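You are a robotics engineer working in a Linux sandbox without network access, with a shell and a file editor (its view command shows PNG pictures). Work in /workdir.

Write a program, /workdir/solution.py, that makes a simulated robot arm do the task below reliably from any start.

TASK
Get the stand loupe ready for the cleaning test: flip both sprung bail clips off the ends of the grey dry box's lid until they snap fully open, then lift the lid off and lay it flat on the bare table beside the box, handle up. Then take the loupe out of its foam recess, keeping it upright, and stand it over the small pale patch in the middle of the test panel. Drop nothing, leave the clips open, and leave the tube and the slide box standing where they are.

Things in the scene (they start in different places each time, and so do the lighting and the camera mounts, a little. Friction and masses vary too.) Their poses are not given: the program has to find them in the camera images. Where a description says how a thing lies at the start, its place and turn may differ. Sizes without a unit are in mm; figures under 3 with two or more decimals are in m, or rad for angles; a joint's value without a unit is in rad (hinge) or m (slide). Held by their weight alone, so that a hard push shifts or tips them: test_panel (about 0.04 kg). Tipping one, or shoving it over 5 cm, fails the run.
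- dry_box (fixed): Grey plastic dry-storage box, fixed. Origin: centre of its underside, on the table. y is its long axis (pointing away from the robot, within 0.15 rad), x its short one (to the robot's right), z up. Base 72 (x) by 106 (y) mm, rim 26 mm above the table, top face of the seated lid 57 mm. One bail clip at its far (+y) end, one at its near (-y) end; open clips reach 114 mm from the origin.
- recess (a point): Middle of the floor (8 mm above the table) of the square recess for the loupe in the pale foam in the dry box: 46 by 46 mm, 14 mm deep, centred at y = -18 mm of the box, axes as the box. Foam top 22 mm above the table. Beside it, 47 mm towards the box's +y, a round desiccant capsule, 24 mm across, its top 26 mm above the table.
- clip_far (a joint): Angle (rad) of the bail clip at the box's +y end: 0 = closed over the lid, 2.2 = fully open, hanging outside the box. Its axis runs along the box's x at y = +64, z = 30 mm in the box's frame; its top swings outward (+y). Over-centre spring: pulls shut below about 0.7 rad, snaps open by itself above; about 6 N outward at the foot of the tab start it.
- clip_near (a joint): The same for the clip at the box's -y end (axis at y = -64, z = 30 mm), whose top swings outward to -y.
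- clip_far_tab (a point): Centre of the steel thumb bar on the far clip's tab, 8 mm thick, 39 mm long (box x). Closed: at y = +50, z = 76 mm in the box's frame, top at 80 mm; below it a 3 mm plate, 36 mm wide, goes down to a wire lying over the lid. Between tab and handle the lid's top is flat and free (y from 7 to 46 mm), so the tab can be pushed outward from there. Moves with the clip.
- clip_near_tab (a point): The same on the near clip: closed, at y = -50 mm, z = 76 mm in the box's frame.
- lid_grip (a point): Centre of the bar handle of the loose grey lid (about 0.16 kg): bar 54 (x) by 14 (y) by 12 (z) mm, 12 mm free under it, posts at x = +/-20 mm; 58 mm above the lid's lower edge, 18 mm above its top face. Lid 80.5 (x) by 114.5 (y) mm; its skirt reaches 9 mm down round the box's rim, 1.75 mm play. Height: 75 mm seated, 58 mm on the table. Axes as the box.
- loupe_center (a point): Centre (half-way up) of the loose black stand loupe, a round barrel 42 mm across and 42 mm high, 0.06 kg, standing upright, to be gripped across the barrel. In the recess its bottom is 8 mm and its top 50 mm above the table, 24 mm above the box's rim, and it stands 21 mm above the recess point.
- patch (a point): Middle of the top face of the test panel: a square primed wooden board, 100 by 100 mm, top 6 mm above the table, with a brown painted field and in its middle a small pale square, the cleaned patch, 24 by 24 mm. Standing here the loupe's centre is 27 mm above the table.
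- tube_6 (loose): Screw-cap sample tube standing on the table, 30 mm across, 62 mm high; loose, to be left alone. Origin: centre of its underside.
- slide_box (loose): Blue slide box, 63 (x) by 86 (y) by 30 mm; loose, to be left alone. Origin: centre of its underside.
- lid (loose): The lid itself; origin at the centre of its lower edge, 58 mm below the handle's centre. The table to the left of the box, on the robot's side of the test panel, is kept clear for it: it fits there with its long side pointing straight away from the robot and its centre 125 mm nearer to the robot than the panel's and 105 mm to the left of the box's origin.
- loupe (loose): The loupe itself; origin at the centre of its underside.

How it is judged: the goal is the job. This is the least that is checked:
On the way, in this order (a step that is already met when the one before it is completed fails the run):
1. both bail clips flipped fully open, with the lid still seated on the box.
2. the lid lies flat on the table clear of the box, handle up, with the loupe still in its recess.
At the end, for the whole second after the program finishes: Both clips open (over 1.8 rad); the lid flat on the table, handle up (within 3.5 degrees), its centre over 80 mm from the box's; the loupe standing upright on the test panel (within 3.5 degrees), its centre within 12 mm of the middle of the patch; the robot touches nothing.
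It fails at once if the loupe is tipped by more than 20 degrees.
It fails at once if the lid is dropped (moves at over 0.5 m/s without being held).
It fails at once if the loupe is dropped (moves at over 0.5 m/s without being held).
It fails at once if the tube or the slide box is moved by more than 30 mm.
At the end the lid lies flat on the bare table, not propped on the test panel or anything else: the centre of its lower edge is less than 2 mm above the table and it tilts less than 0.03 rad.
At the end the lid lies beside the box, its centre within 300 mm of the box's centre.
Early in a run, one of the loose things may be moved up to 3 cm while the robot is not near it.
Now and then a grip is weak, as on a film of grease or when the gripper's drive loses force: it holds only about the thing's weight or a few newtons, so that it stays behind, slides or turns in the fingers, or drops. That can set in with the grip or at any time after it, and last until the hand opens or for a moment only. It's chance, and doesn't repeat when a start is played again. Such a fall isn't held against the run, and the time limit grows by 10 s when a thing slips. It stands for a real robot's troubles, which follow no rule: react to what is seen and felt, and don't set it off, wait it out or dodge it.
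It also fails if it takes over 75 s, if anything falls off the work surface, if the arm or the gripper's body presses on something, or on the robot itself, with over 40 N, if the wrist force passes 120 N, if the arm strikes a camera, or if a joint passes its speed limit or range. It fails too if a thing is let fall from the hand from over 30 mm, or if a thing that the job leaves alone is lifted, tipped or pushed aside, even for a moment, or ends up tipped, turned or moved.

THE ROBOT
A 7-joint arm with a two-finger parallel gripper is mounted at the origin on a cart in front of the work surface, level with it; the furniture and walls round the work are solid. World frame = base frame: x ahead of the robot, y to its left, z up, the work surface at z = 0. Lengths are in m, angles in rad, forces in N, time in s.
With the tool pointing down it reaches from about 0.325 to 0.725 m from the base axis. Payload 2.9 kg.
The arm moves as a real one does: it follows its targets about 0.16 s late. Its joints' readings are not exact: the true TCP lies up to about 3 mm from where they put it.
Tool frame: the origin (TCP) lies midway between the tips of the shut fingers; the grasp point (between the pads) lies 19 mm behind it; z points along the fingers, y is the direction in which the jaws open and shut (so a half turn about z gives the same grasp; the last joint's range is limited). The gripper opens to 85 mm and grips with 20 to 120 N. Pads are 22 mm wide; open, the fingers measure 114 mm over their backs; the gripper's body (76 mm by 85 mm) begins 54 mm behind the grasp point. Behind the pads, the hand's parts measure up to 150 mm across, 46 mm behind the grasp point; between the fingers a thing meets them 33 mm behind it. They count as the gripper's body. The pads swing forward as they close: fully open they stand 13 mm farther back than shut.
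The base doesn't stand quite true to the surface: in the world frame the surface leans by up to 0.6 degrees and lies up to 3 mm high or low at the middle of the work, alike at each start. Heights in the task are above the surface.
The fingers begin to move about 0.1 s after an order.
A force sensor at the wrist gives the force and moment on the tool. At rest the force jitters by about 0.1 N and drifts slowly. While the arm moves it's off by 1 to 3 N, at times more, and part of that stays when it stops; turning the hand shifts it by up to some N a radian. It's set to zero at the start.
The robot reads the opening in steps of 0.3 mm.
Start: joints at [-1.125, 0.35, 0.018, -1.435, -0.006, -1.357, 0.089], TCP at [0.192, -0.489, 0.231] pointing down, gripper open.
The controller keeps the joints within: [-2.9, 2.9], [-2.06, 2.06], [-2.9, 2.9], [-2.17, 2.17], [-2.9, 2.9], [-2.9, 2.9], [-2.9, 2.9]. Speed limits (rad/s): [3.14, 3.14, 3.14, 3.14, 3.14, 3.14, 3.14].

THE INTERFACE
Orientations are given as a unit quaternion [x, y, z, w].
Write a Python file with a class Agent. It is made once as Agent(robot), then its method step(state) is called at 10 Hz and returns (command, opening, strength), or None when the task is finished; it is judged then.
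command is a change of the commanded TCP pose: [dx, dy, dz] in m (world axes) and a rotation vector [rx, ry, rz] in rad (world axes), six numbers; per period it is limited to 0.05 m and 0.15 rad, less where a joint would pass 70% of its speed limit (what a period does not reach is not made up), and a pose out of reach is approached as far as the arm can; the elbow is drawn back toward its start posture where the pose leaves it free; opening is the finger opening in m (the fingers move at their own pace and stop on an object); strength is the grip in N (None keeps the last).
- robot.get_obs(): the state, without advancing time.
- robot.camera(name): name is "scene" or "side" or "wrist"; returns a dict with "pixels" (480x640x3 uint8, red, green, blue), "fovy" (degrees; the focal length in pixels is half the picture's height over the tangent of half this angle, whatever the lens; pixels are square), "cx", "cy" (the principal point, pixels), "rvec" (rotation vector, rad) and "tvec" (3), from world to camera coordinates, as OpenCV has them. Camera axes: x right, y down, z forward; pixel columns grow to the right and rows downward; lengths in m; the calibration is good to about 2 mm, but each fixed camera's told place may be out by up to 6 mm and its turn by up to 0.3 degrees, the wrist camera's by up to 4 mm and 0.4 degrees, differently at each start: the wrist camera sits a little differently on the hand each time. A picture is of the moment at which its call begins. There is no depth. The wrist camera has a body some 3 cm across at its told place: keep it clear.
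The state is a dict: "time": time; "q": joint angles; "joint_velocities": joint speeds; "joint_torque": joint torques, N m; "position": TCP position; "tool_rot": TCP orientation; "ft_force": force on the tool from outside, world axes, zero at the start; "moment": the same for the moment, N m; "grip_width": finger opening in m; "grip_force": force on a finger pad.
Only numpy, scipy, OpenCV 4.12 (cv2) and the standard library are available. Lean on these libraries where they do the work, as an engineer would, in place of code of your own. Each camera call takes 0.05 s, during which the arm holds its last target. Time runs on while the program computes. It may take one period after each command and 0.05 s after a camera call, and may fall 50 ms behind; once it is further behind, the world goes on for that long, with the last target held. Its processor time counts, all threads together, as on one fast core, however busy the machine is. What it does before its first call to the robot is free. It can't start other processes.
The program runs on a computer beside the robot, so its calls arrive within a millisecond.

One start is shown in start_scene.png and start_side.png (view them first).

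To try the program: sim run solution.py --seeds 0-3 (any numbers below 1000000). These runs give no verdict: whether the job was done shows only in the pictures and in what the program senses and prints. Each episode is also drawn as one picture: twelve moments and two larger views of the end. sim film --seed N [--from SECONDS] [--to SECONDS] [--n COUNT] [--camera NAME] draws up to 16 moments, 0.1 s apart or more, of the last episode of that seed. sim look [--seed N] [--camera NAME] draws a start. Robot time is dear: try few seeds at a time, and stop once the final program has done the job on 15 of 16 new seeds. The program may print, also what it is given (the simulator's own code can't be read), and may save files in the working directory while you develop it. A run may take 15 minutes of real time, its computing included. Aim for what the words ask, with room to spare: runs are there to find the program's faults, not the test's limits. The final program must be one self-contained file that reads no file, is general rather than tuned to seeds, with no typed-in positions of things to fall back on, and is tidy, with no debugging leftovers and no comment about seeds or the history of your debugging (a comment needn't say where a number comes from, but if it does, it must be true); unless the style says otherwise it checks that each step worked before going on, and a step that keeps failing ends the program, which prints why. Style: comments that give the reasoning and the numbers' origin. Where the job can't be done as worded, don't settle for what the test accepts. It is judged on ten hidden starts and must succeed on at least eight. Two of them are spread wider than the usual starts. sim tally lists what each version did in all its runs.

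```bash
cd /workdir; ls -la; sim --help; nproc; python3 -V
```

View /workdir/start_scene.png

View /workdir/start_side.png

```text
total 932
drwxr-xr-x  3 agent agent   4096 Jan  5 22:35 .
drwxr-xr-x 23 root  root    4096 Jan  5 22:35 ..
drwxr-xr-x  2 agent agent   4096 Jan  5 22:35 pics
-rw-r--r--  1 agent agent 390226 Jan  1  1970 start_scene.png
-rw-r--r--  1 agent agent 548733 Jan  1  1970 start_side.png
usage: sim [-h] {run,look,film,tally} ...

positional arguments:
  {run,look,film,tally}

options:
  -h, --help            show this help message and exit
4
Python 3.13.15
```

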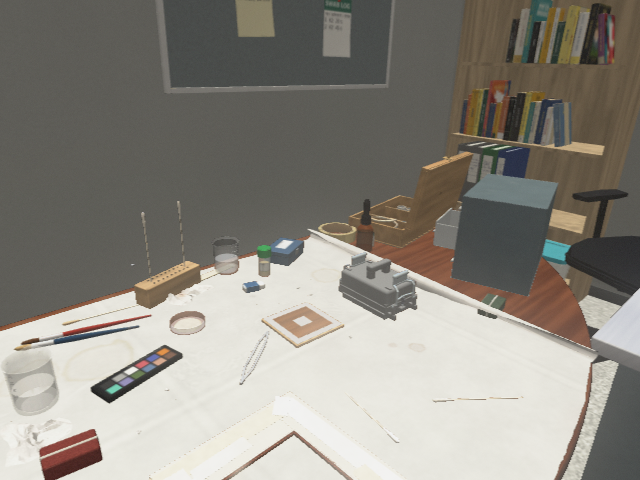

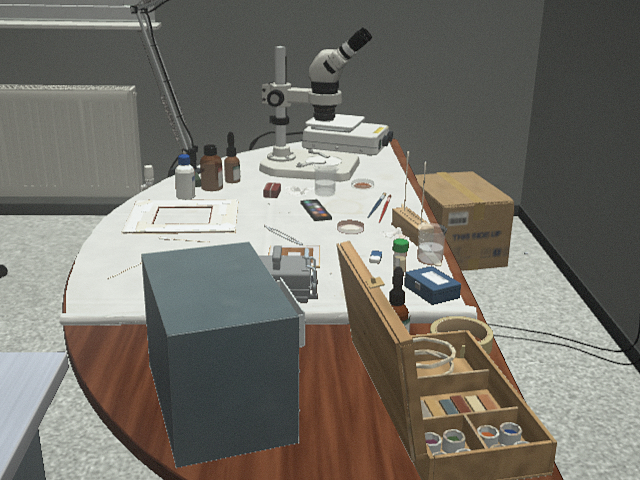

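```bash
cd /workdir; for c in run look film tally; do sim $c --help; done; ls pics; sim look --seed 1; sim look --seed 2 --camera wrist; ls pics
```

```text
usage: sim run [-h] [--seeds SEEDS] [--film] program

positional arguments:
  program

options:
  -h, --help     show this help message and exit
  --seeds SEEDS
  --film
usage: sim look [-h] [--seed SEED] [--camera CAMERA]

options:
  -h, --help       show this help message and exit
  --seed SEED
  --camera CAMERA
usage: sim film [-h] [--seed SEED] [--from START] [--to STOP] [--n N]
                [--camera CAMERA]

options:
  -h, --help       show this help message and exit
  --seed SEED
  --from START
  --to STOP
  --n N
  --camera CAMERA
usage: sim tally [-h] [program]

positional arguments:
  program

options:
  -h, --help  show this help message and exit
picture: /workdir/pics/look_1.png
picture: /workdir/pics/look_2.png
look_1.png
look_2.png
```

View /workdir/pics/look_1.png

View /workdir/pics/look_2.png

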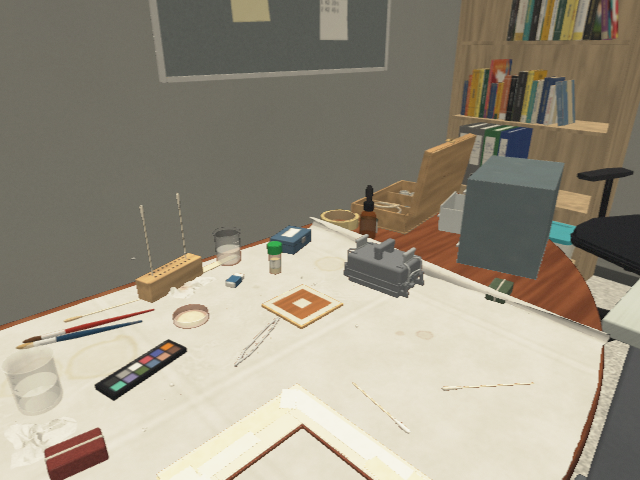

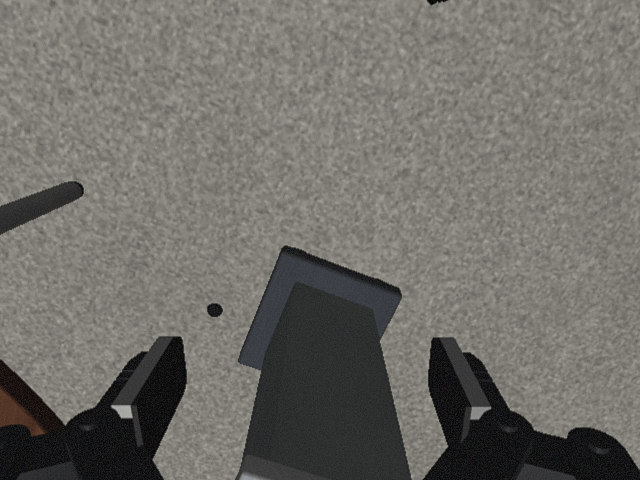

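```bash
cd /workdir; mkdir -p d; cat > p0.py <<'E'
import numpy as np, cv2, pickle, time
from scipy.spatial.transform import Rotation as R
class Agent:
    def __init__(s, robot):
        s.r=robot
    def step(s, st):
        print(st)
        out={}
        for n in ['scene','side','wrist']:
            c=s.r.camera(n); out[n]=c
            Rm=cv2.Rodrigues(np.array(c['rvec'],float))[0]
            print(n,{k:v for k,v in c.items() if k!='pixels'}, -Rm.T@np.array(c['tvec']), Rm)
        print(R.from_quat(st['tool_rot']).as_matrix())
        pickle.dump(out,open('d/start_%d.pkl'%(int(out['scene']['pixels'].sum())%100000),'wb'))
        return None
E
sim run p0.py --seeds 0-1; ls d pics
```

```text
seed 0: ran (1.45 s)
  peaks (forces smoothed over 0.04 s; joint_speed as a share of its limit): {'wrist_N': 0.01, 'joint_speed': 0.0}
  printed:
    {'time': 0.0, 'q': array([-1.1275368 ,  0.34981204,  0.02227712, -1.44132192, -0.00615031,
           -1.3566714 ,  0.09055397]), 'joint_velocities': array([-0.00083637, -0.00157122, -0.00071236, -0.0003929 ,  0.00026618,
            0.0012402 , -0.00026492]), 'joint_torque': array([-4.31029160e-02, -3.51469256e+01, -1.52389778e+00,  1.23244644e+01,
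           -2.09209047e+00, -2.34122940e-02,  1.50194384e-02]), 'position': array([ 0.19203286, -0.48627742,  0.22853703]), 'tool_rot': array([ 0.82651861, -0.56290047, -0.00228079, -0.00220183]), 'ft_force': array([0., 0., 0.]), 'moment': array([-0.00348258, -0.00225266, -0.00523835]), 'grip_force': 0.0, 'grip_width': 0.085536}
    scene {'fovy': 55.55520932208462, 'cx': 318.89160567809074, 'cy': 244.54832336185837, 'rvec': array([ 0.85694431, -2.14533656,  1.3995805 ]), 'tvec': array([0.63632633, 0.09213629, 0.75458401])} [-0.0143885   0.90799677  0.39765834] [[-0.71281662 -0.70088278 -0.02560838]
     [-0.25895837  0.29694941 -0.91910914]
     [ 0.65179217 -0.64852477 -0.39316994]]
    side {'fovy': 34.68670126829768, 'cx': 330.68097637524556, 'cy': 234.90903471937133, 'rvec': array([ 1.96631191, -0.08691085,  0.03231026]), 'tvec': array([-0.51064001,  0.23990833,  0.95778522])} [ 0.45934406 -0.82779286  0.58260086] [[ 0.99692199 -0.07631514 -0.01795967]
     [-0.04604984 -0.38459513 -0.92193601]
     [ 0.06345048  0.91992532 -0.38692564]]
    wrist {'fovy': 57.98595988243741, 'cx': 323.42340533065334, 'cy': 242.73034336847746, 'rvec': array([-0.56543894,  2.98377338,  0.51338835]), 'tvec': array([-0.00441828,  0.44925998,  0.55122829])} [ 0.21752086 -0.56730322  0.36953812] [[-0.93075798 -0.36563286 -0.00148062]
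     [-0.34510132  0.87714035  0.33396091]
     [-0.12080837  0.31134775 -0.94258576]]
    [[ 0.36627573 -0.93050547 -0.0012914 ]
     [-0.93048538 -0.36627644  0.00620742]
     [-0.00624905 -0.001072   -0.9999799 ]]
seed 1: ran (1.45 s)
  peaks (forces smoothed over 0.04 s; joint_speed as a share of its limit): {'wrist_N': 0.01, 'joint_speed': 0.0}
  printed:
    {'time': 0.0, 'q': array([-1.12751075,  0.34983592,  0.02224079, -1.44134785, -0.00614295,
           -1.35660249,  0.09050248]), 'joint_velocities': array([-7.09896608e-04, -1.25001923e-03,  9.37779158e-04,  3.55327464e-04,
            3.74749220e-04,  5.83684206e-04, -1.71323891e-05]), 'joint_torque': array([-4.09181188e-02, -3.51306686e+01, -1.51608246e+00,  1.23438165e+01,
           -2.07760897e+00, -1.71684801e-02,  1.47648980e-02]), 'position': array([ 0.19203509, -0.4862859 ,  0.22851562]), 'tool_rot': array([ 0.82653043, -0.56288317, -0.00227363, -0.00219527]), 'ft_force': array([0., 0., 0.]), 'moment': array([ 0.00516926, -0.01182702,  0.00349914]), 'grip_force': 0.0, 'grip_width': 0.085536}
    scene {'fovy': 55.55520932208462, 'cx': 318.89160567809074, 'cy': 244.54832336185837, 'rvec': array([ 0.91863784, -2.12004031,  1.3883205 ]), 'tvec': array([0.68154421, 0.11355437, 0.73557224])} [0.00177433 0.92638833 0.4003313 ] [[-0.68122915 -0.73205013 -0.00542748]
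     [-0.2876553   0.2744883  -0.91755687]
     [ 0.6731874  -0.62350524 -0.39756753]]
    side {'fovy': 34.68670126829768, 'cx': 330.68097637524556, 'cy': 234.90903471937133, 'rvec': array([ 2.00088189, -0.06411242,  0.03109337]), 'tvec': array([-0.52065288,  0.22254845,  0.97505745])} [ 0.47685444 -0.82274284  0.60584514] [[ 0.99820387 -0.0594888  -0.00707946]
     [-0.03127391 -0.41664696 -0.90853027]
     [ 0.05109774  0.90711984 -0.41775905]]
    wrist {'fovy': 57.98595988243741, 'cx': 323.42340533065334, 'cy': 242.73034336847746, 'rvec': array([-0.56543894,  2.98377338,  0.51338835]), 'tvec': array([-0.00441352,  0.44925979,  0.55123103])} [ 0.21752555 -0.56730215  0.36954077] [[-0.93075798 -0.36563286 -0.00148062]
     [-0.34510132  0.87714035  0.33396091]
     [-0.12080837  0.31134775 -0.94258576]]
    [[ 0.36631474 -0.93049012 -0.00128709]
     [-0.93047015 -0.36631544  0.0061885 ]
     [-0.00622982 -0.00106934 -0.99998002]]
2 run
d:
start_2323.pkl
start_42012.pkl

pics:
look_1.png
look_2.png
```

```bash
cd /workdir; cat > u.py <<'E'
import numpy as np, cv2, pickle
def cam(c):
    Rm=cv2.Rodrigues(np.array(c['rvec'],float))[0]; f=240/np.tan(np.radians(c['fovy'])/2)
    return Rm,np.array(c['tvec']),f,np.array([c['cx'],c['cy']])
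def ray(c,uv):
    Rm,t,f,pp=cam(c); d=Rm.T@np.r_[(np.array(uv)-pp)/f,1]; return -Rm.T@t,d/np.linalg.norm(d)
def bp(c,uv,z):
    o,d=ray(c,uv); return o+d*(z-o[2])/d[2]
def tri(*a):
    A=0;b=0
    for c,uv in a:
        o,d=ray(c,uv);M=np.eye(3)-np.outer(d,d);A=A+M;b=b+M@o
    return np.linalg.solve(A,b)
E
python3 -c "
from u import *
import glob
np.set_printoptions(precision=3,suppress=True)
for f in glob.glob('d/start*'):
  d=pickle.load(open(f,'rb'))
  if abs(d['scene']['rvec'][0]-0.8569)<.01: break
s=d['scene'];e=d['side']
cv2.imwrite('d/a.png',np.vstack([cv2.resize(x['pixels'][:,:,::-1],None,fx=2,fy=2,interpolation=cv2.INTER_CUBIC)[240:] for x in (s,e)]))
for n,uv,z in [('box',(378,280),.05),('patch',(303,322),.006),('tube',(264,274),0),('slide',(286,246),.03),('case',(454,278),0),('case',(532,290),0),('bottle',(365,250),0),('tweez',(242,380),0),('tweez',(268,333),0),('swab',(350,396),0),('swab',(434,400),0),('green',(490,308),0)]: print(n,bp(s,uv,z))
for uv in [(177,463),(298,443),(420,478),(552,478)]:print(bp(e,uv,0))
print(tri((s,(463,196)),(e,(248,243))),tri((s,(548,207)),(e,(141,254))),tri((s,(557,183)),(e,(160,332))),tri((s,(423,168)),(e,(342,243))))
"
```

View /workdir/d/a.png

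```text
box [0.386 0.376 0.05 ]
patch [0.437 0.498 0.006]
tube [0.623 0.426 0.   ]
slide [0.641 0.351 0.03 ]
case [0.343 0.199 0.   ]
case [ 0.22  0.15 -0.  ]
bottle [0.549 0.208 0.   ]
tweez [0.403 0.643 0.   ]
tweez [0.462 0.55  0.   ]
swab [0.279 0.569 0.   ]
swab [0.199 0.504 0.   ]
green [0.246 0.256 0.   ]
[ 0.327 -0.1    0.   ]
[ 0.467 -0.077  0.   ]
[ 0.6   -0.152  0.   ]
[ 0.746 -0.166  0.   ]
[0.392 0.147 0.152] [0.244 0.144 0.153] [ 0.295 -0.054  0.142] [0.521 0.075 0.174]
```

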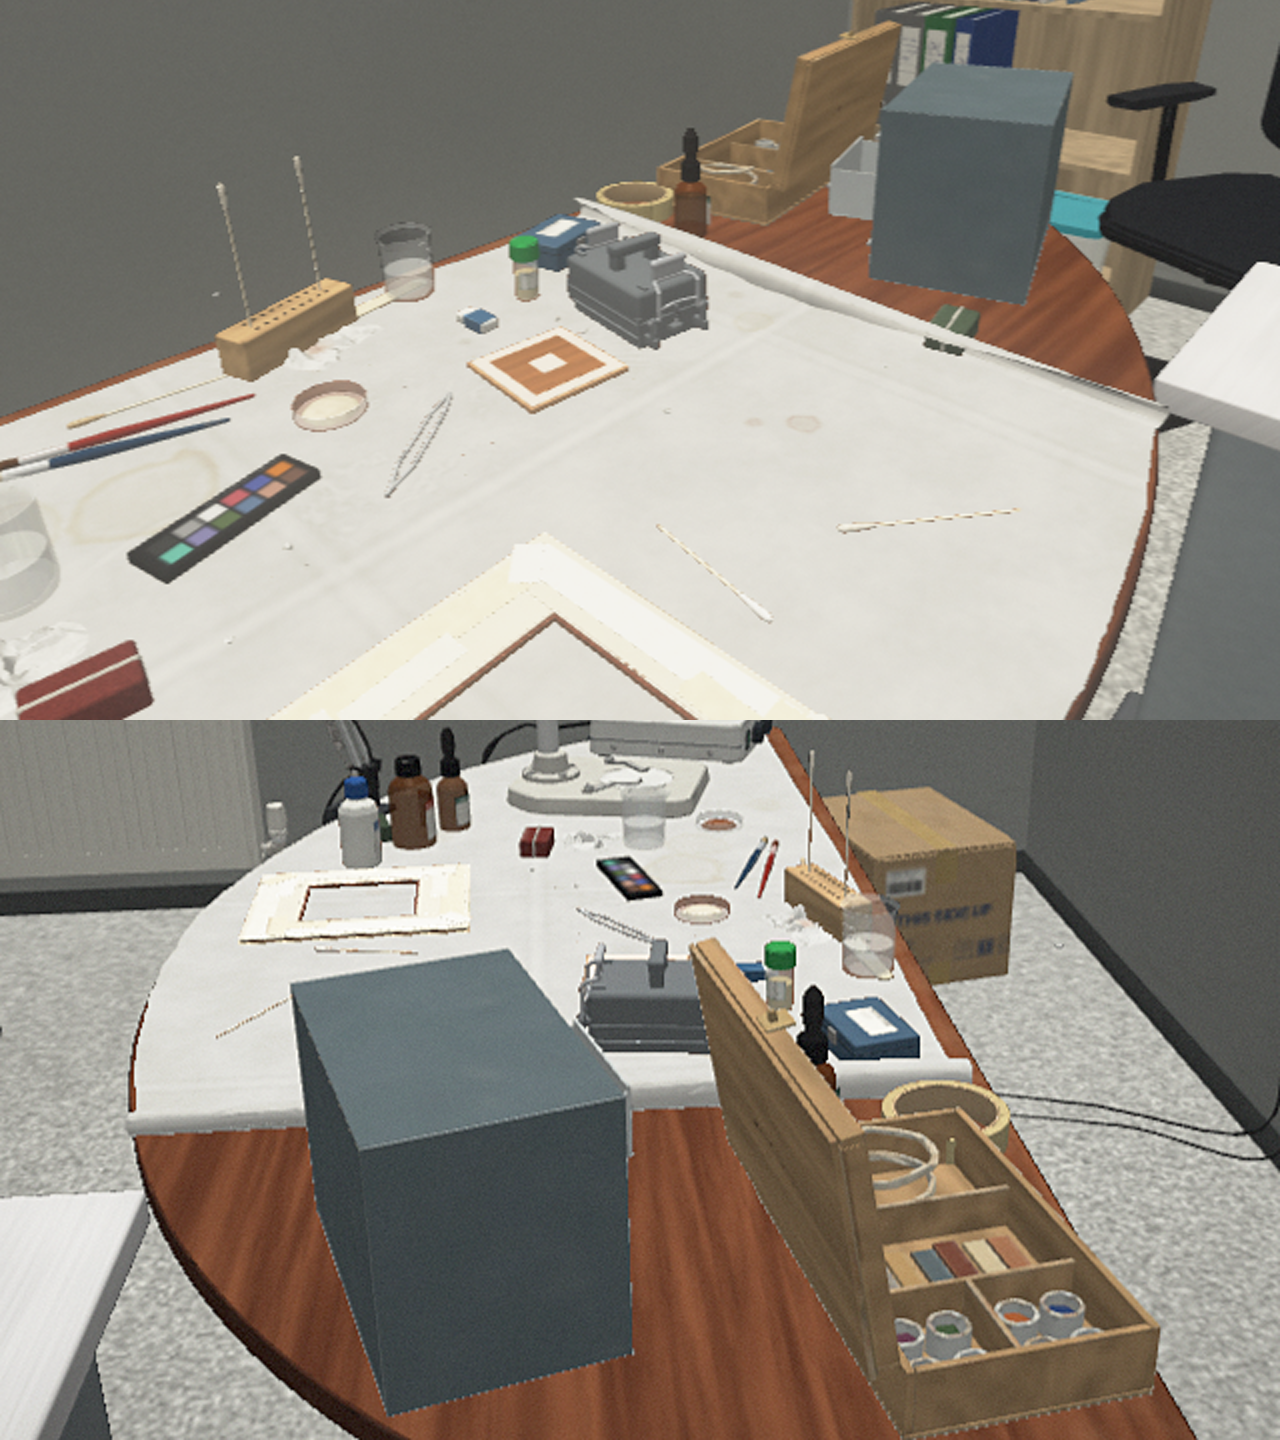

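```bash
cd /workdir; cat > p1.py <<'E'
import numpy as np, cv2, pickle, time
from scipy.spatial.transform import Rotation as R
np.set_printoptions(precision=4,suppress=True,linewidth=150)
def down(y): return R.from_euler('z',y)*R.from_euler('x',np.pi)
class Agent:
    def __init__(s, robot):
        s.r=robot; s.g=None
    def step(s, st):
        s.st=st
        if s.g is None:
            s.p=np.array(st['position']); s.R=R.from_quat(st['tool_rot']); s.w=.085; s.g=s.run()
        c=next(s.g,None)
        return None if c is None else (c,s.w,40)
    def move(s,p,yaw,v=.35):
        p=np.array(p);p0=s.p.copy();R0=s.R;rv=(down(yaw)*R0.inv()).as_rotvec()
        n=int(max(np.linalg.norm(p-p0)/v,np.linalg.norm(rv)/1.2)*15)+2
        for i in range(1,n+1):
            u=i/n;u=u*u*(3-2*u);q=p0+(p-p0)*u;Q=R.from_rotvec(rv*u)*R0
            c=np.r_[q-s.p,(Q*s.R.inv()).as_rotvec()];s.p=q;s.R=Q
            yield c
    def snap(s):
        for i in range(8):
            yield np.zeros(6)
            if i in(2,4,7):print('   e',(s.st['position']-s.p)*1e3,(R.from_quat(s.st['tool_rot'])*s.R.inv()).as_rotvec())
        c=s.r.camera('wrist');c['st']=s.st;s.out.append(c)
        Rm=cv2.Rodrigues(np.array(c['rvec'],float))[0];T=R.from_quat(s.st['tool_rot'])
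        print(s.st['time'],s.p,s.st['q'],s.st['ft_force'],T.inv().apply(-Rm.T@c['tvec']-s.st['position']),(T.inv()*R.from_matrix(Rm.T)).as_rotvec())
    def run(s):
        s.out=[s.r.camera(n) for n in('scene','side')]
        yield from s.move([.45,-.15,.3],-.4)
        yield from s.move([.42,.3,.28],0)
        for p,y in [([.42,.43,.25],0),([.42,.38,.15],0),([.42,.38,.15],np.pi/2),([.40,.5,.15],np.pi/2)]:
            yield from s.move(p,y); yield from s.snap()
        s.w=0
        yield from s.move([.42,.38,.15],np.pi/2);yield from s.snap()
        s.out+=[s.r.camera(n) for n in('scene','side')]
        k=int(abs(s.out[0]['tvec'][0])*1e5);print(k)
        pickle.dump(s.out,open('d/p1_%d.pkl'%k,'wb'))
E
sim run p1.py --seeds 0-2; ls d pics
```

```text
seed 0: ran (14.65 s)
  peaks (forces smoothed over 0.04 s; joint_speed as a share of its limit): {'wrist_N': 2.25, 'joint_speed': 0.35}
  printed:
       e [ 0.0011 -2.6846  3.2171] [-0.0022 -0.0091  0.001 ]
       e [ 4.719  -7.9385  2.9977] [-0.0057 -0.0082 -0.0111]
       e [-1.5248 -1.892   2.8146] [-0.0039 -0.0052  0.0026]
    5.7 [0.42 0.43 0.25] [ 0.6568  0.4757  0.3505 -1.2001 -0.165  -1.4922  0.9816] [-0.646  -0.1684 -0.0988] [ 0.0839  0.0058 -0.1415] [-0.262  -0.2629  1.5555]
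       e [ 1.9939 -3.151   2.3921] [-0.0026 -0.0036 -0.0046]
       e [-0.1066 -1.4808  2.5967] [-0.0005 -0.0049  0.0008]
       e [-2.458  -1.0548  2.4865] [-0.0016 -0.0047  0.0047]
    7.15 [0.42 0.38 0.15] [ 0.6914  0.464   0.1813 -1.4787 -0.0915 -1.205   0.8818] [-0.6821  0.1982  0.1885] [ 0.0838  0.0058 -0.1415] [-0.262  -0.2629  1.5554]
       e [ 1.7017 -3.2968  2.192 ] [ 0.0061 -0.0024 -0.0008]
       e [-0.4627 -3.6635  1.8643] [ 0.0041 -0.0002  0.0009]
       e [ 0.1576 -2.3844  4.4979] [ 0.0078 -0.0037  0.0003]
    10.1 [0.42 0.38 0.15] [ 0.6407  0.4536  0.2394 -1.49   -0.1091 -1.203  -0.6759] [-0.3863 -0.8321  0.1579] [ 0.0838  0.0058 -0.1415] [-0.262  -0.2628  1.5555]
       e [-2.9302  0.0745  2.765 ] [0.0092 0.0006 0.0057]
       e [ 1.9502 -3.2112  3.0837] [ 0.0057 -0.0039 -0.0016]
       e [ 3.6407 -5.1978  2.8838] [ 0.0046 -0.0034 -0.0068]
    11.65 [0.4  0.5  0.15] [ 0.8341  0.6321  0.2099 -1.2061 -0.1282 -1.3103 -0.5272] [-0.2201 -0.7372  0.3717] [ 0.0838  0.0058 -0.1415] [-0.262  -0.2629  1.5554]
       e [-2.8109  2.2263  2.1091] [0.0065 0.0016 0.0075]
       e [-0.9343 -0.7872  2.5785] [ 0.0061 -0.0004  0.0032]
       e [ 1.0728 -4.1451  2.6708] [ 0.0058 -0.0001 -0.0039]
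    13.2 [0.42 0.38 0.15] [ 0.7391  0.4767  0.0952 -1.4578 -0.0426 -1.2049 -0.728 ] [-0.4299 -0.57    0.2879] [ 0.0839  0.0058 -0.1415] [-0.2619 -0.2628  1.5554]
    63632
seed 1: ran (14.65 s)
  peaks (forces smoothed over 0.04 s; joint_speed as a share of its limit): {'wrist_N': 2.25, 'joint_speed': 0.35}
  printed:
       e [ 0.0193 -2.6964  3.2616] [-0.0022 -0.0091  0.0009]
       e [ 4.7397 -7.9074  3.0348] [-0.0057 -0.0082 -0.0111]
       e [-1.4961 -1.912   2.8696] [-0.0039 -0.0052  0.0025]
    5.7 [0.42 0.43 0.25] [ 0.6567  0.4757  0.3505 -1.2    -0.165  -1.4923  0.9816] [-0.0824  0.4479 -0.1073] [ 0.0838  0.0058 -0.1415] [-0.262  -0.2629  1.5555]
       e [ 1.9858 -3.127   2.4157] [-0.0026 -0.0036 -0.0046]
       e [-0.109  -1.4558  2.6535] [-0.0005 -0.005   0.0008]
       e [-2.4713 -1.024   2.5115] [-0.0016 -0.0046  0.0046]
    7.15 [0.42 0.38 0.15] [ 0.6914  0.464   0.1814 -1.4787 -0.0914 -1.205   0.8819] [0.2224 0.7242 0.1992] [ 0.0839  0.0058 -0.1415] [-0.262  -0.2628  1.5554]
       e [ 1.7147 -3.2746  2.2391] [ 0.0061 -0.0025 -0.0008]
       e [-0.4967 -3.6529  1.8636] [ 0.004  -0.0001  0.001 ]
       e [ 0.1434 -2.3807  4.5056] [ 0.0078 -0.0036  0.0003]
    10.1 [0.42 0.38 0.15] [ 0.6407  0.4536  0.2394 -1.4899 -0.1091 -1.2031 -0.6759] [-0.1148  0.635  -0.1075] [ 0.0838  0.0058 -0.1415] [-0.2619 -0.2628  1.5555]
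       e [-2.941   0.0983  2.8087] [0.0092 0.0006 0.0057]
       e [ 1.9203 -3.2133  3.0599] [ 0.0055 -0.0038 -0.0016]
       e [ 3.6364 -5.1913  2.9103] [ 0.0046 -0.0034 -0.0068]
    11.65 [0.4  0.5  0.15] [ 0.8342  0.6321  0.2099 -1.206  -0.1282 -1.3104 -0.5271] [-0.0724  0.258   0.0198] [ 0.0838  0.0058 -0.1415] [-0.2619 -0.2629  1.5554]
       e [-2.817   2.2187  2.0954] [0.0065 0.0017 0.0075]
       e [-0.9572 -0.776   2.6039] [ 0.0061 -0.0004  0.0032]
       e [ 1.0692 -4.1274  2.6593] [ 0.0057 -0.0001 -0.004 ]
    13.2 [0.42 0.38 0.15] [ 0.7391  0.4768  0.0953 -1.4578 -0.0426 -1.205  -0.728 ] [-0.434   0.7381  0.379 ] [ 0.0839  0.0058 -0.1415] [-0.2619 -0.2628  1.5554]
    68154
seed 2: ran (14.65 s)
  peaks (forces smoothed over 0.04 s; joint_speed as a share of its limit): {'wrist_N': 2.25, 'joint_speed': 0.35}
  printed:
       e [-0.0084 -2.6625  3.27  ] [-0.0021 -0.0091  0.0009]
       e [ 4.7016 -7.9172  3.025 ] [-0.0056 -0.0081 -0.0112]
       e [-1.5443 -1.8903  2.8008] [-0.004  -0.0051  0.0025]
    5.7 [0.42 0.43 0.25] [ 0.6567  0.4758  0.3506 -1.2001 -0.1649 -1.4923  0.9817] [ 0.0997 -0.0333  0.1882] [ 0.0838  0.0058 -0.1415] [-0.2619 -0.2629  1.5555]
       e [ 1.9306 -3.0985  2.3948] [-0.0026 -0.0035 -0.0045]
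       e [-0.1406 -1.4587  2.6065] [-0.0005 -0.0048  0.0008]
       e [-2.478  -1.0699  2.497 ] [-0.0016 -0.0045  0.0046]
    7.15 [0.42 0.38 0.15] [ 0.6913  0.464   0.1813 -1.4787 -0.0914 -1.2051  0.8819] [0.1206 0.1262 0.3561] [ 0.0838  0.0058 -0.1415] [-0.2619 -0.2629  1.5554]
       e [ 1.6496 -3.2838  2.206 ] [ 0.006  -0.0024 -0.0009]
       e [-0.5018 -3.6041  1.8692] [ 0.0041 -0.0001  0.0009]
       e [ 0.1157 -2.3522  4.5024] [ 0.0077 -0.0036  0.0003]
    10.1 [0.42 0.38 0.15] [ 0.6408  0.4536  0.2394 -1.4899 -0.1091 -1.2031 -0.6758] [-0.0832 -0.0661 -0.3061] [ 0.0838  0.0058 -0.1415] [-0.262  -0.2628  1.5555]
       e [-2.9703  0.1016  2.7654] [0.0092 0.0007 0.0056]
       e [ 1.9095 -3.2198  3.0696] [ 0.0055 -0.0039 -0.0017]
       e [ 3.6202 -5.2105  2.9008] [ 0.0045 -0.0034 -0.0069]
    11.65 [0.4  0.5  0.15] [ 0.8342  0.6321  0.2099 -1.206  -0.1282 -1.3104 -0.527 ] [-0.0681 -0.2926 -0.085 ] [ 0.0839  0.0058 -0.1415] [-0.2619 -0.2629  1.5554]
       e [-2.8374  2.2426  2.1072] [0.0065 0.0017 0.0074]
       e [-0.969  -0.7609  2.5926] [ 0.006  -0.0004  0.0032]
       e [ 1.0635 -4.128   2.6665] [ 0.0057 -0.0001 -0.004 ]
    13.2 [0.42 0.38 0.15] [ 0.7391  0.4768  0.0953 -1.4577 -0.0427 -1.205  -0.7279] [-0.1941  0.005  -0.0712] [ 0.0839  0.0058 -0.1415] [-0.2619 -0.2629  1.5554]
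    64138
seed 0 drawn, picture: /workdir/pics/film_5_0.png
seed 1 drawn, picture: /workdir/pics/film_5_1.png
seed 2 drawn, picture: /workdir/pics/film_5_2.png
3 run
d:
a.png
p1_63632.pkl
p1_64138.pkl
p1_68154.pkl
start_2323.pkl
start_42012.pkl

pics:
film_5_0.png
film_5_1.png
film_5_2.png
look_1.png
look_2.png
```

```bash
cd /workdir; python3 -c "
from u import *
import glob
d=pickle.load(open('d/p1_63632.pkl','rb'));e=pickle.load(open('d/p1_64138.pkl','rb'))
im=[x['pixels'][:,:,::-1] for x in d];j=[x['pixels'][:,:,::-1] for x in e]
cv2.imwrite('d/a.png',np.vstack([np.hstack(im[2:5]),np.hstack(im[5:8]),np.hstack([im[8],j[2],j[4]])]))
cv2.imwrite('d/b.png',np.hstack([cv2.resize(x[20:340,170:490],None,fx=3,fy=3,interpolation=cv2.INTER_CUBIC) for x in (im[3],j[4])]))
"
```

View /workdir/d/a.png

View /workdir/d/b.png

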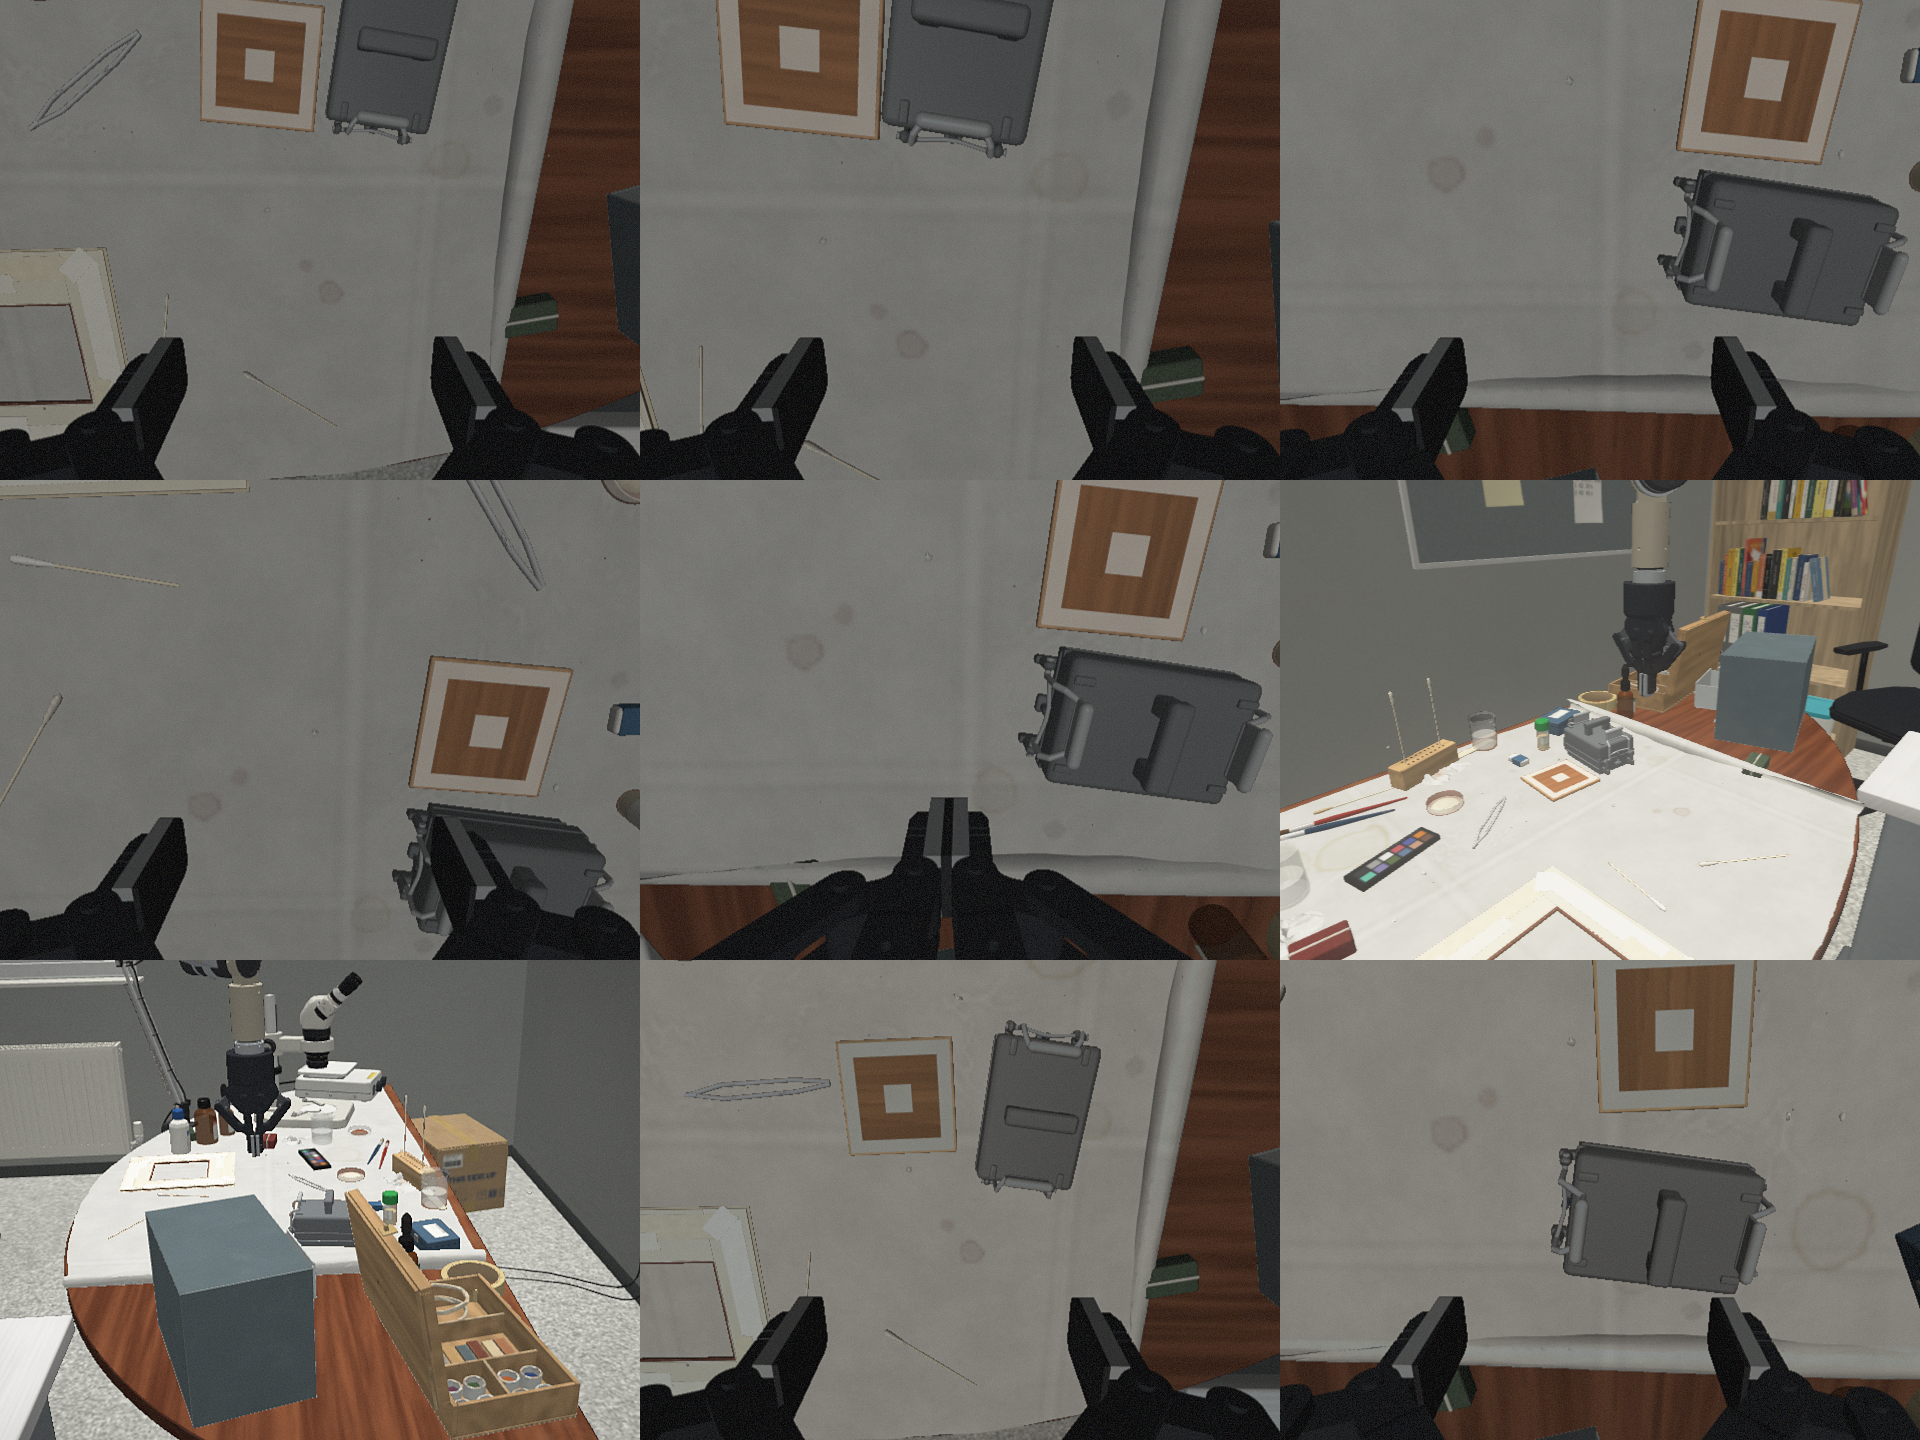

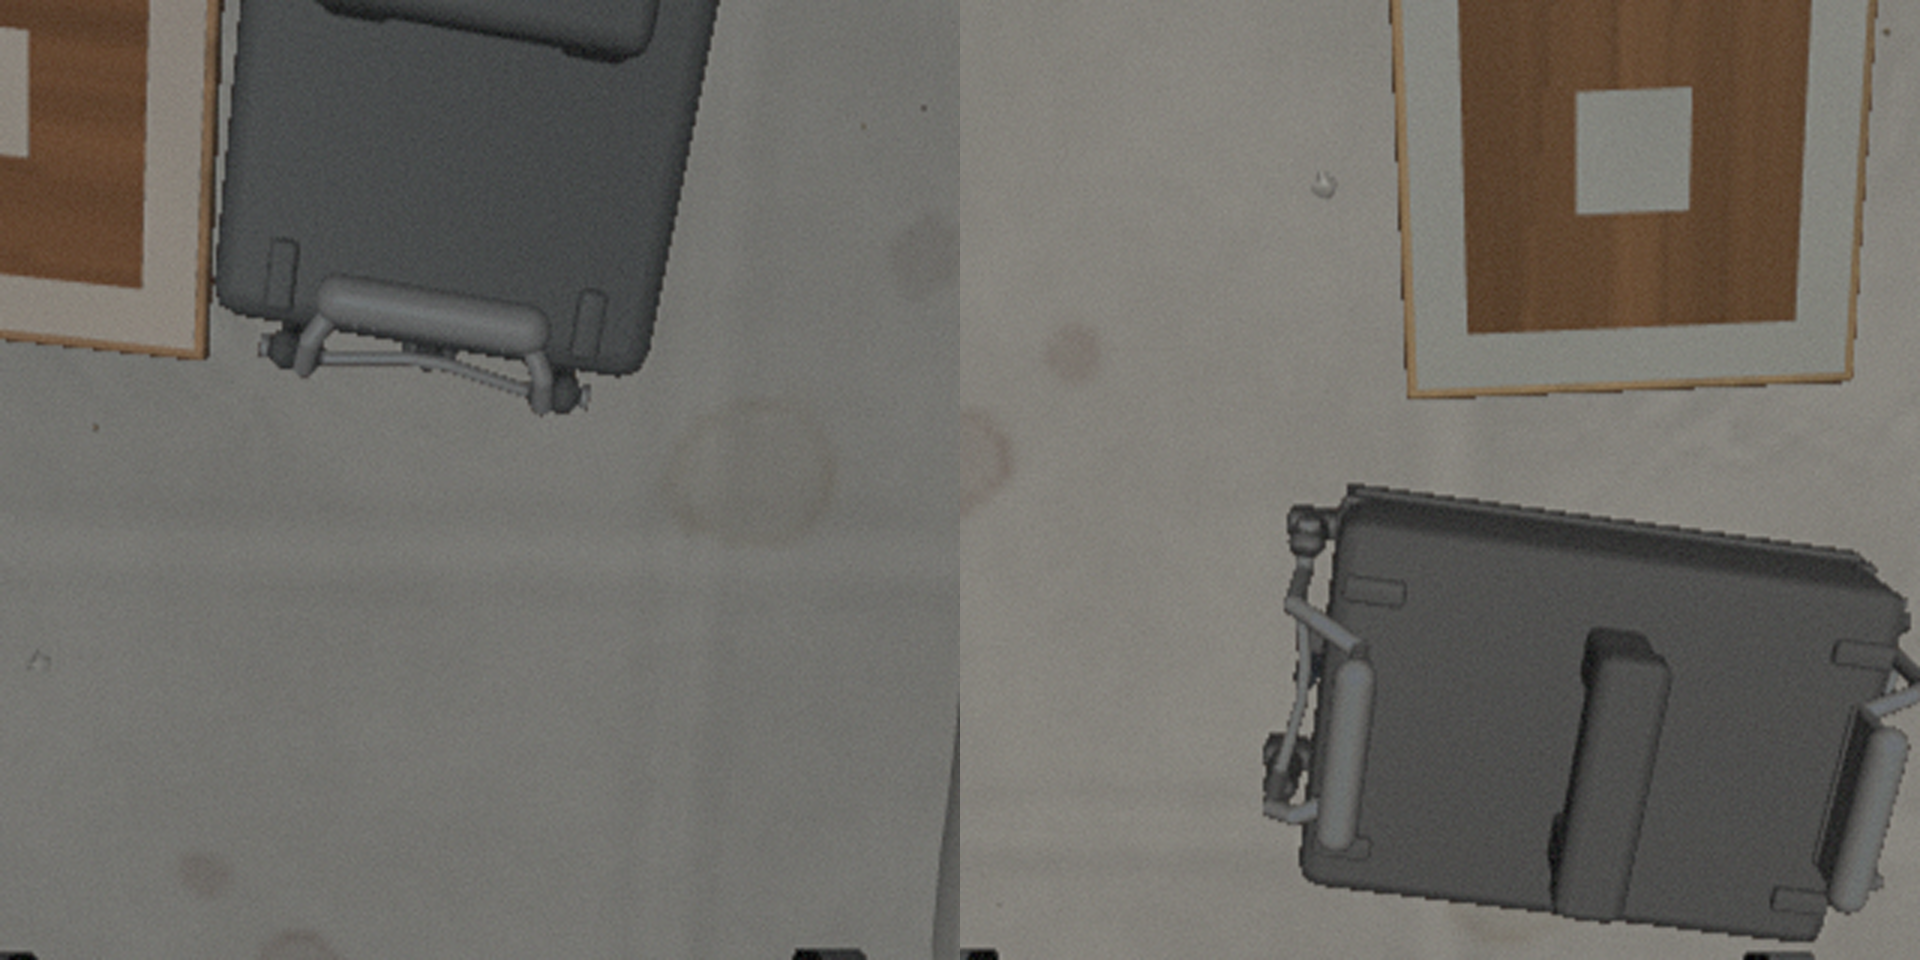

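```bash
cd /workdir; cat > p2.py <<'E'
import numpy as np, cv2, pickle, time
from scipy.spatial.transform import Rotation as R
def down(y): return R.from_euler('z',y)*R.from_euler('x',np.pi)
class Agent:
    def __init__(s, robot):
        s.r=robot; s.g=None; s.log=[]
    def step(s, st):
        s.st=st
        if s.g is None:
            s.p=np.array(st['position']); s.R=R.from_quat(st['tool_rot']); s.w=.085; s.g=s.run()
        s.log.append(np.r_[st['time'],s.p,st['position'],st['ft_force'],st['q'],(R.from_quat(s.st['tool_rot'])*s.R.inv()).as_rotvec()])
        c=next(s.g,None)
        return None if c is None else (c,s.w,40)
    def move(s,p,yaw,n,w):
        p=np.array(p);p0=s.p.copy();R0=s.R;rv=(down(yaw)*R0.inv()).as_rotvec()
        for i in range(1,n+1):
            u=i/n;u=u**3*(10-15*u+6*u*u);q=p0+(p-p0)*u;Q=R.from_rotvec(rv*u)*R0
            c=np.r_[q-s.p,(Q*s.R.inv()).as_rotvec()];s.p=q;s.R=Q
            yield c
        for i in range(w): yield np.zeros(6)
    def run(s):
        yield from s.move(s.p,-1.196,5,5)
        yield from s.move([.45,.36,.25],0,35,30)
        yield from s.move([.45,.36,.13],0,12,15)
        yield from s.move([.40,.46,.13],0,10,30)
        yield from s.move([.45,.36,.13],0,20,20)
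        yield from s.move([.455,.355,.13],0,1,25)
        np.save('d/dyn.npy',s.log)
E
sim run p2.py --seeds 0; cat > plot.py <<'E'
import numpy as np,cv2
def plot(t,series,fn):
    ims=[]
    for name,Y in series:
        Y=np.array(Y).reshape(len(t),-1);im=np.full((260,1600,3),255,np.uint8);lo,hi=Y.min(),Y.max()+1e-9
        X=(t-t[0])/(t[-1]-t[0])*1590
        for k in range(int(t[0])+1,int(t[-1])+1):
            x=int((k-t[0])/(t[-1]-t[0])*1590);cv2.line(im,(x,0),(x,260),(225,)*3);cv2.putText(im,str(k),(x,255),0,.4,(0,0,0))
        y=int(240-(0-lo)/(hi-lo)*220);cv2.line(im,(0,y),(1600,y),(180,)*3)
        for j in range(Y.shape[1]): cv2.polylines(im,[np.c_[X,240-(Y[:,j]-lo)/(hi-lo)*220].astype(np.int32)],0,[(0,0,255),(0,150,0),(255,0,0),(0,0,0)][j%4],1,16)
        cv2.putText(im,'%s [%.2f %.2f]'%(name,lo,hi),(5,15),0,.5,(0,0,0));ims.append(im)
    cv2.imwrite(fn,np.vstack(ims))
E
python3 -c "
from plot import *
L=np.load('d/dyn.npy');t=L[:,0]
c=np.array([np.interp(t-.11,t,L[:,i]) for i in(1,2,3)]).T
plot(t,[('cmd',L[:,1:4]),('err',np.clip((L[:,4:7]-c)*1e3,-10,10)),('F',L[:,7:10]),('rot',np.clip(L[:,17:20]*1e3,-15,15))],'d/a.png')"
```

View /workdir/d/a.png

```text
seed 0: ran (22.1 s)
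  peaks (forces smoothed over 0.04 s; joint_speed as a share of its limit): {'wrist_N': 1.68, 'joint_speed': 0.26}
seed 0 drawn, picture: /workdir/pics/film_6_0.png
1 run
```

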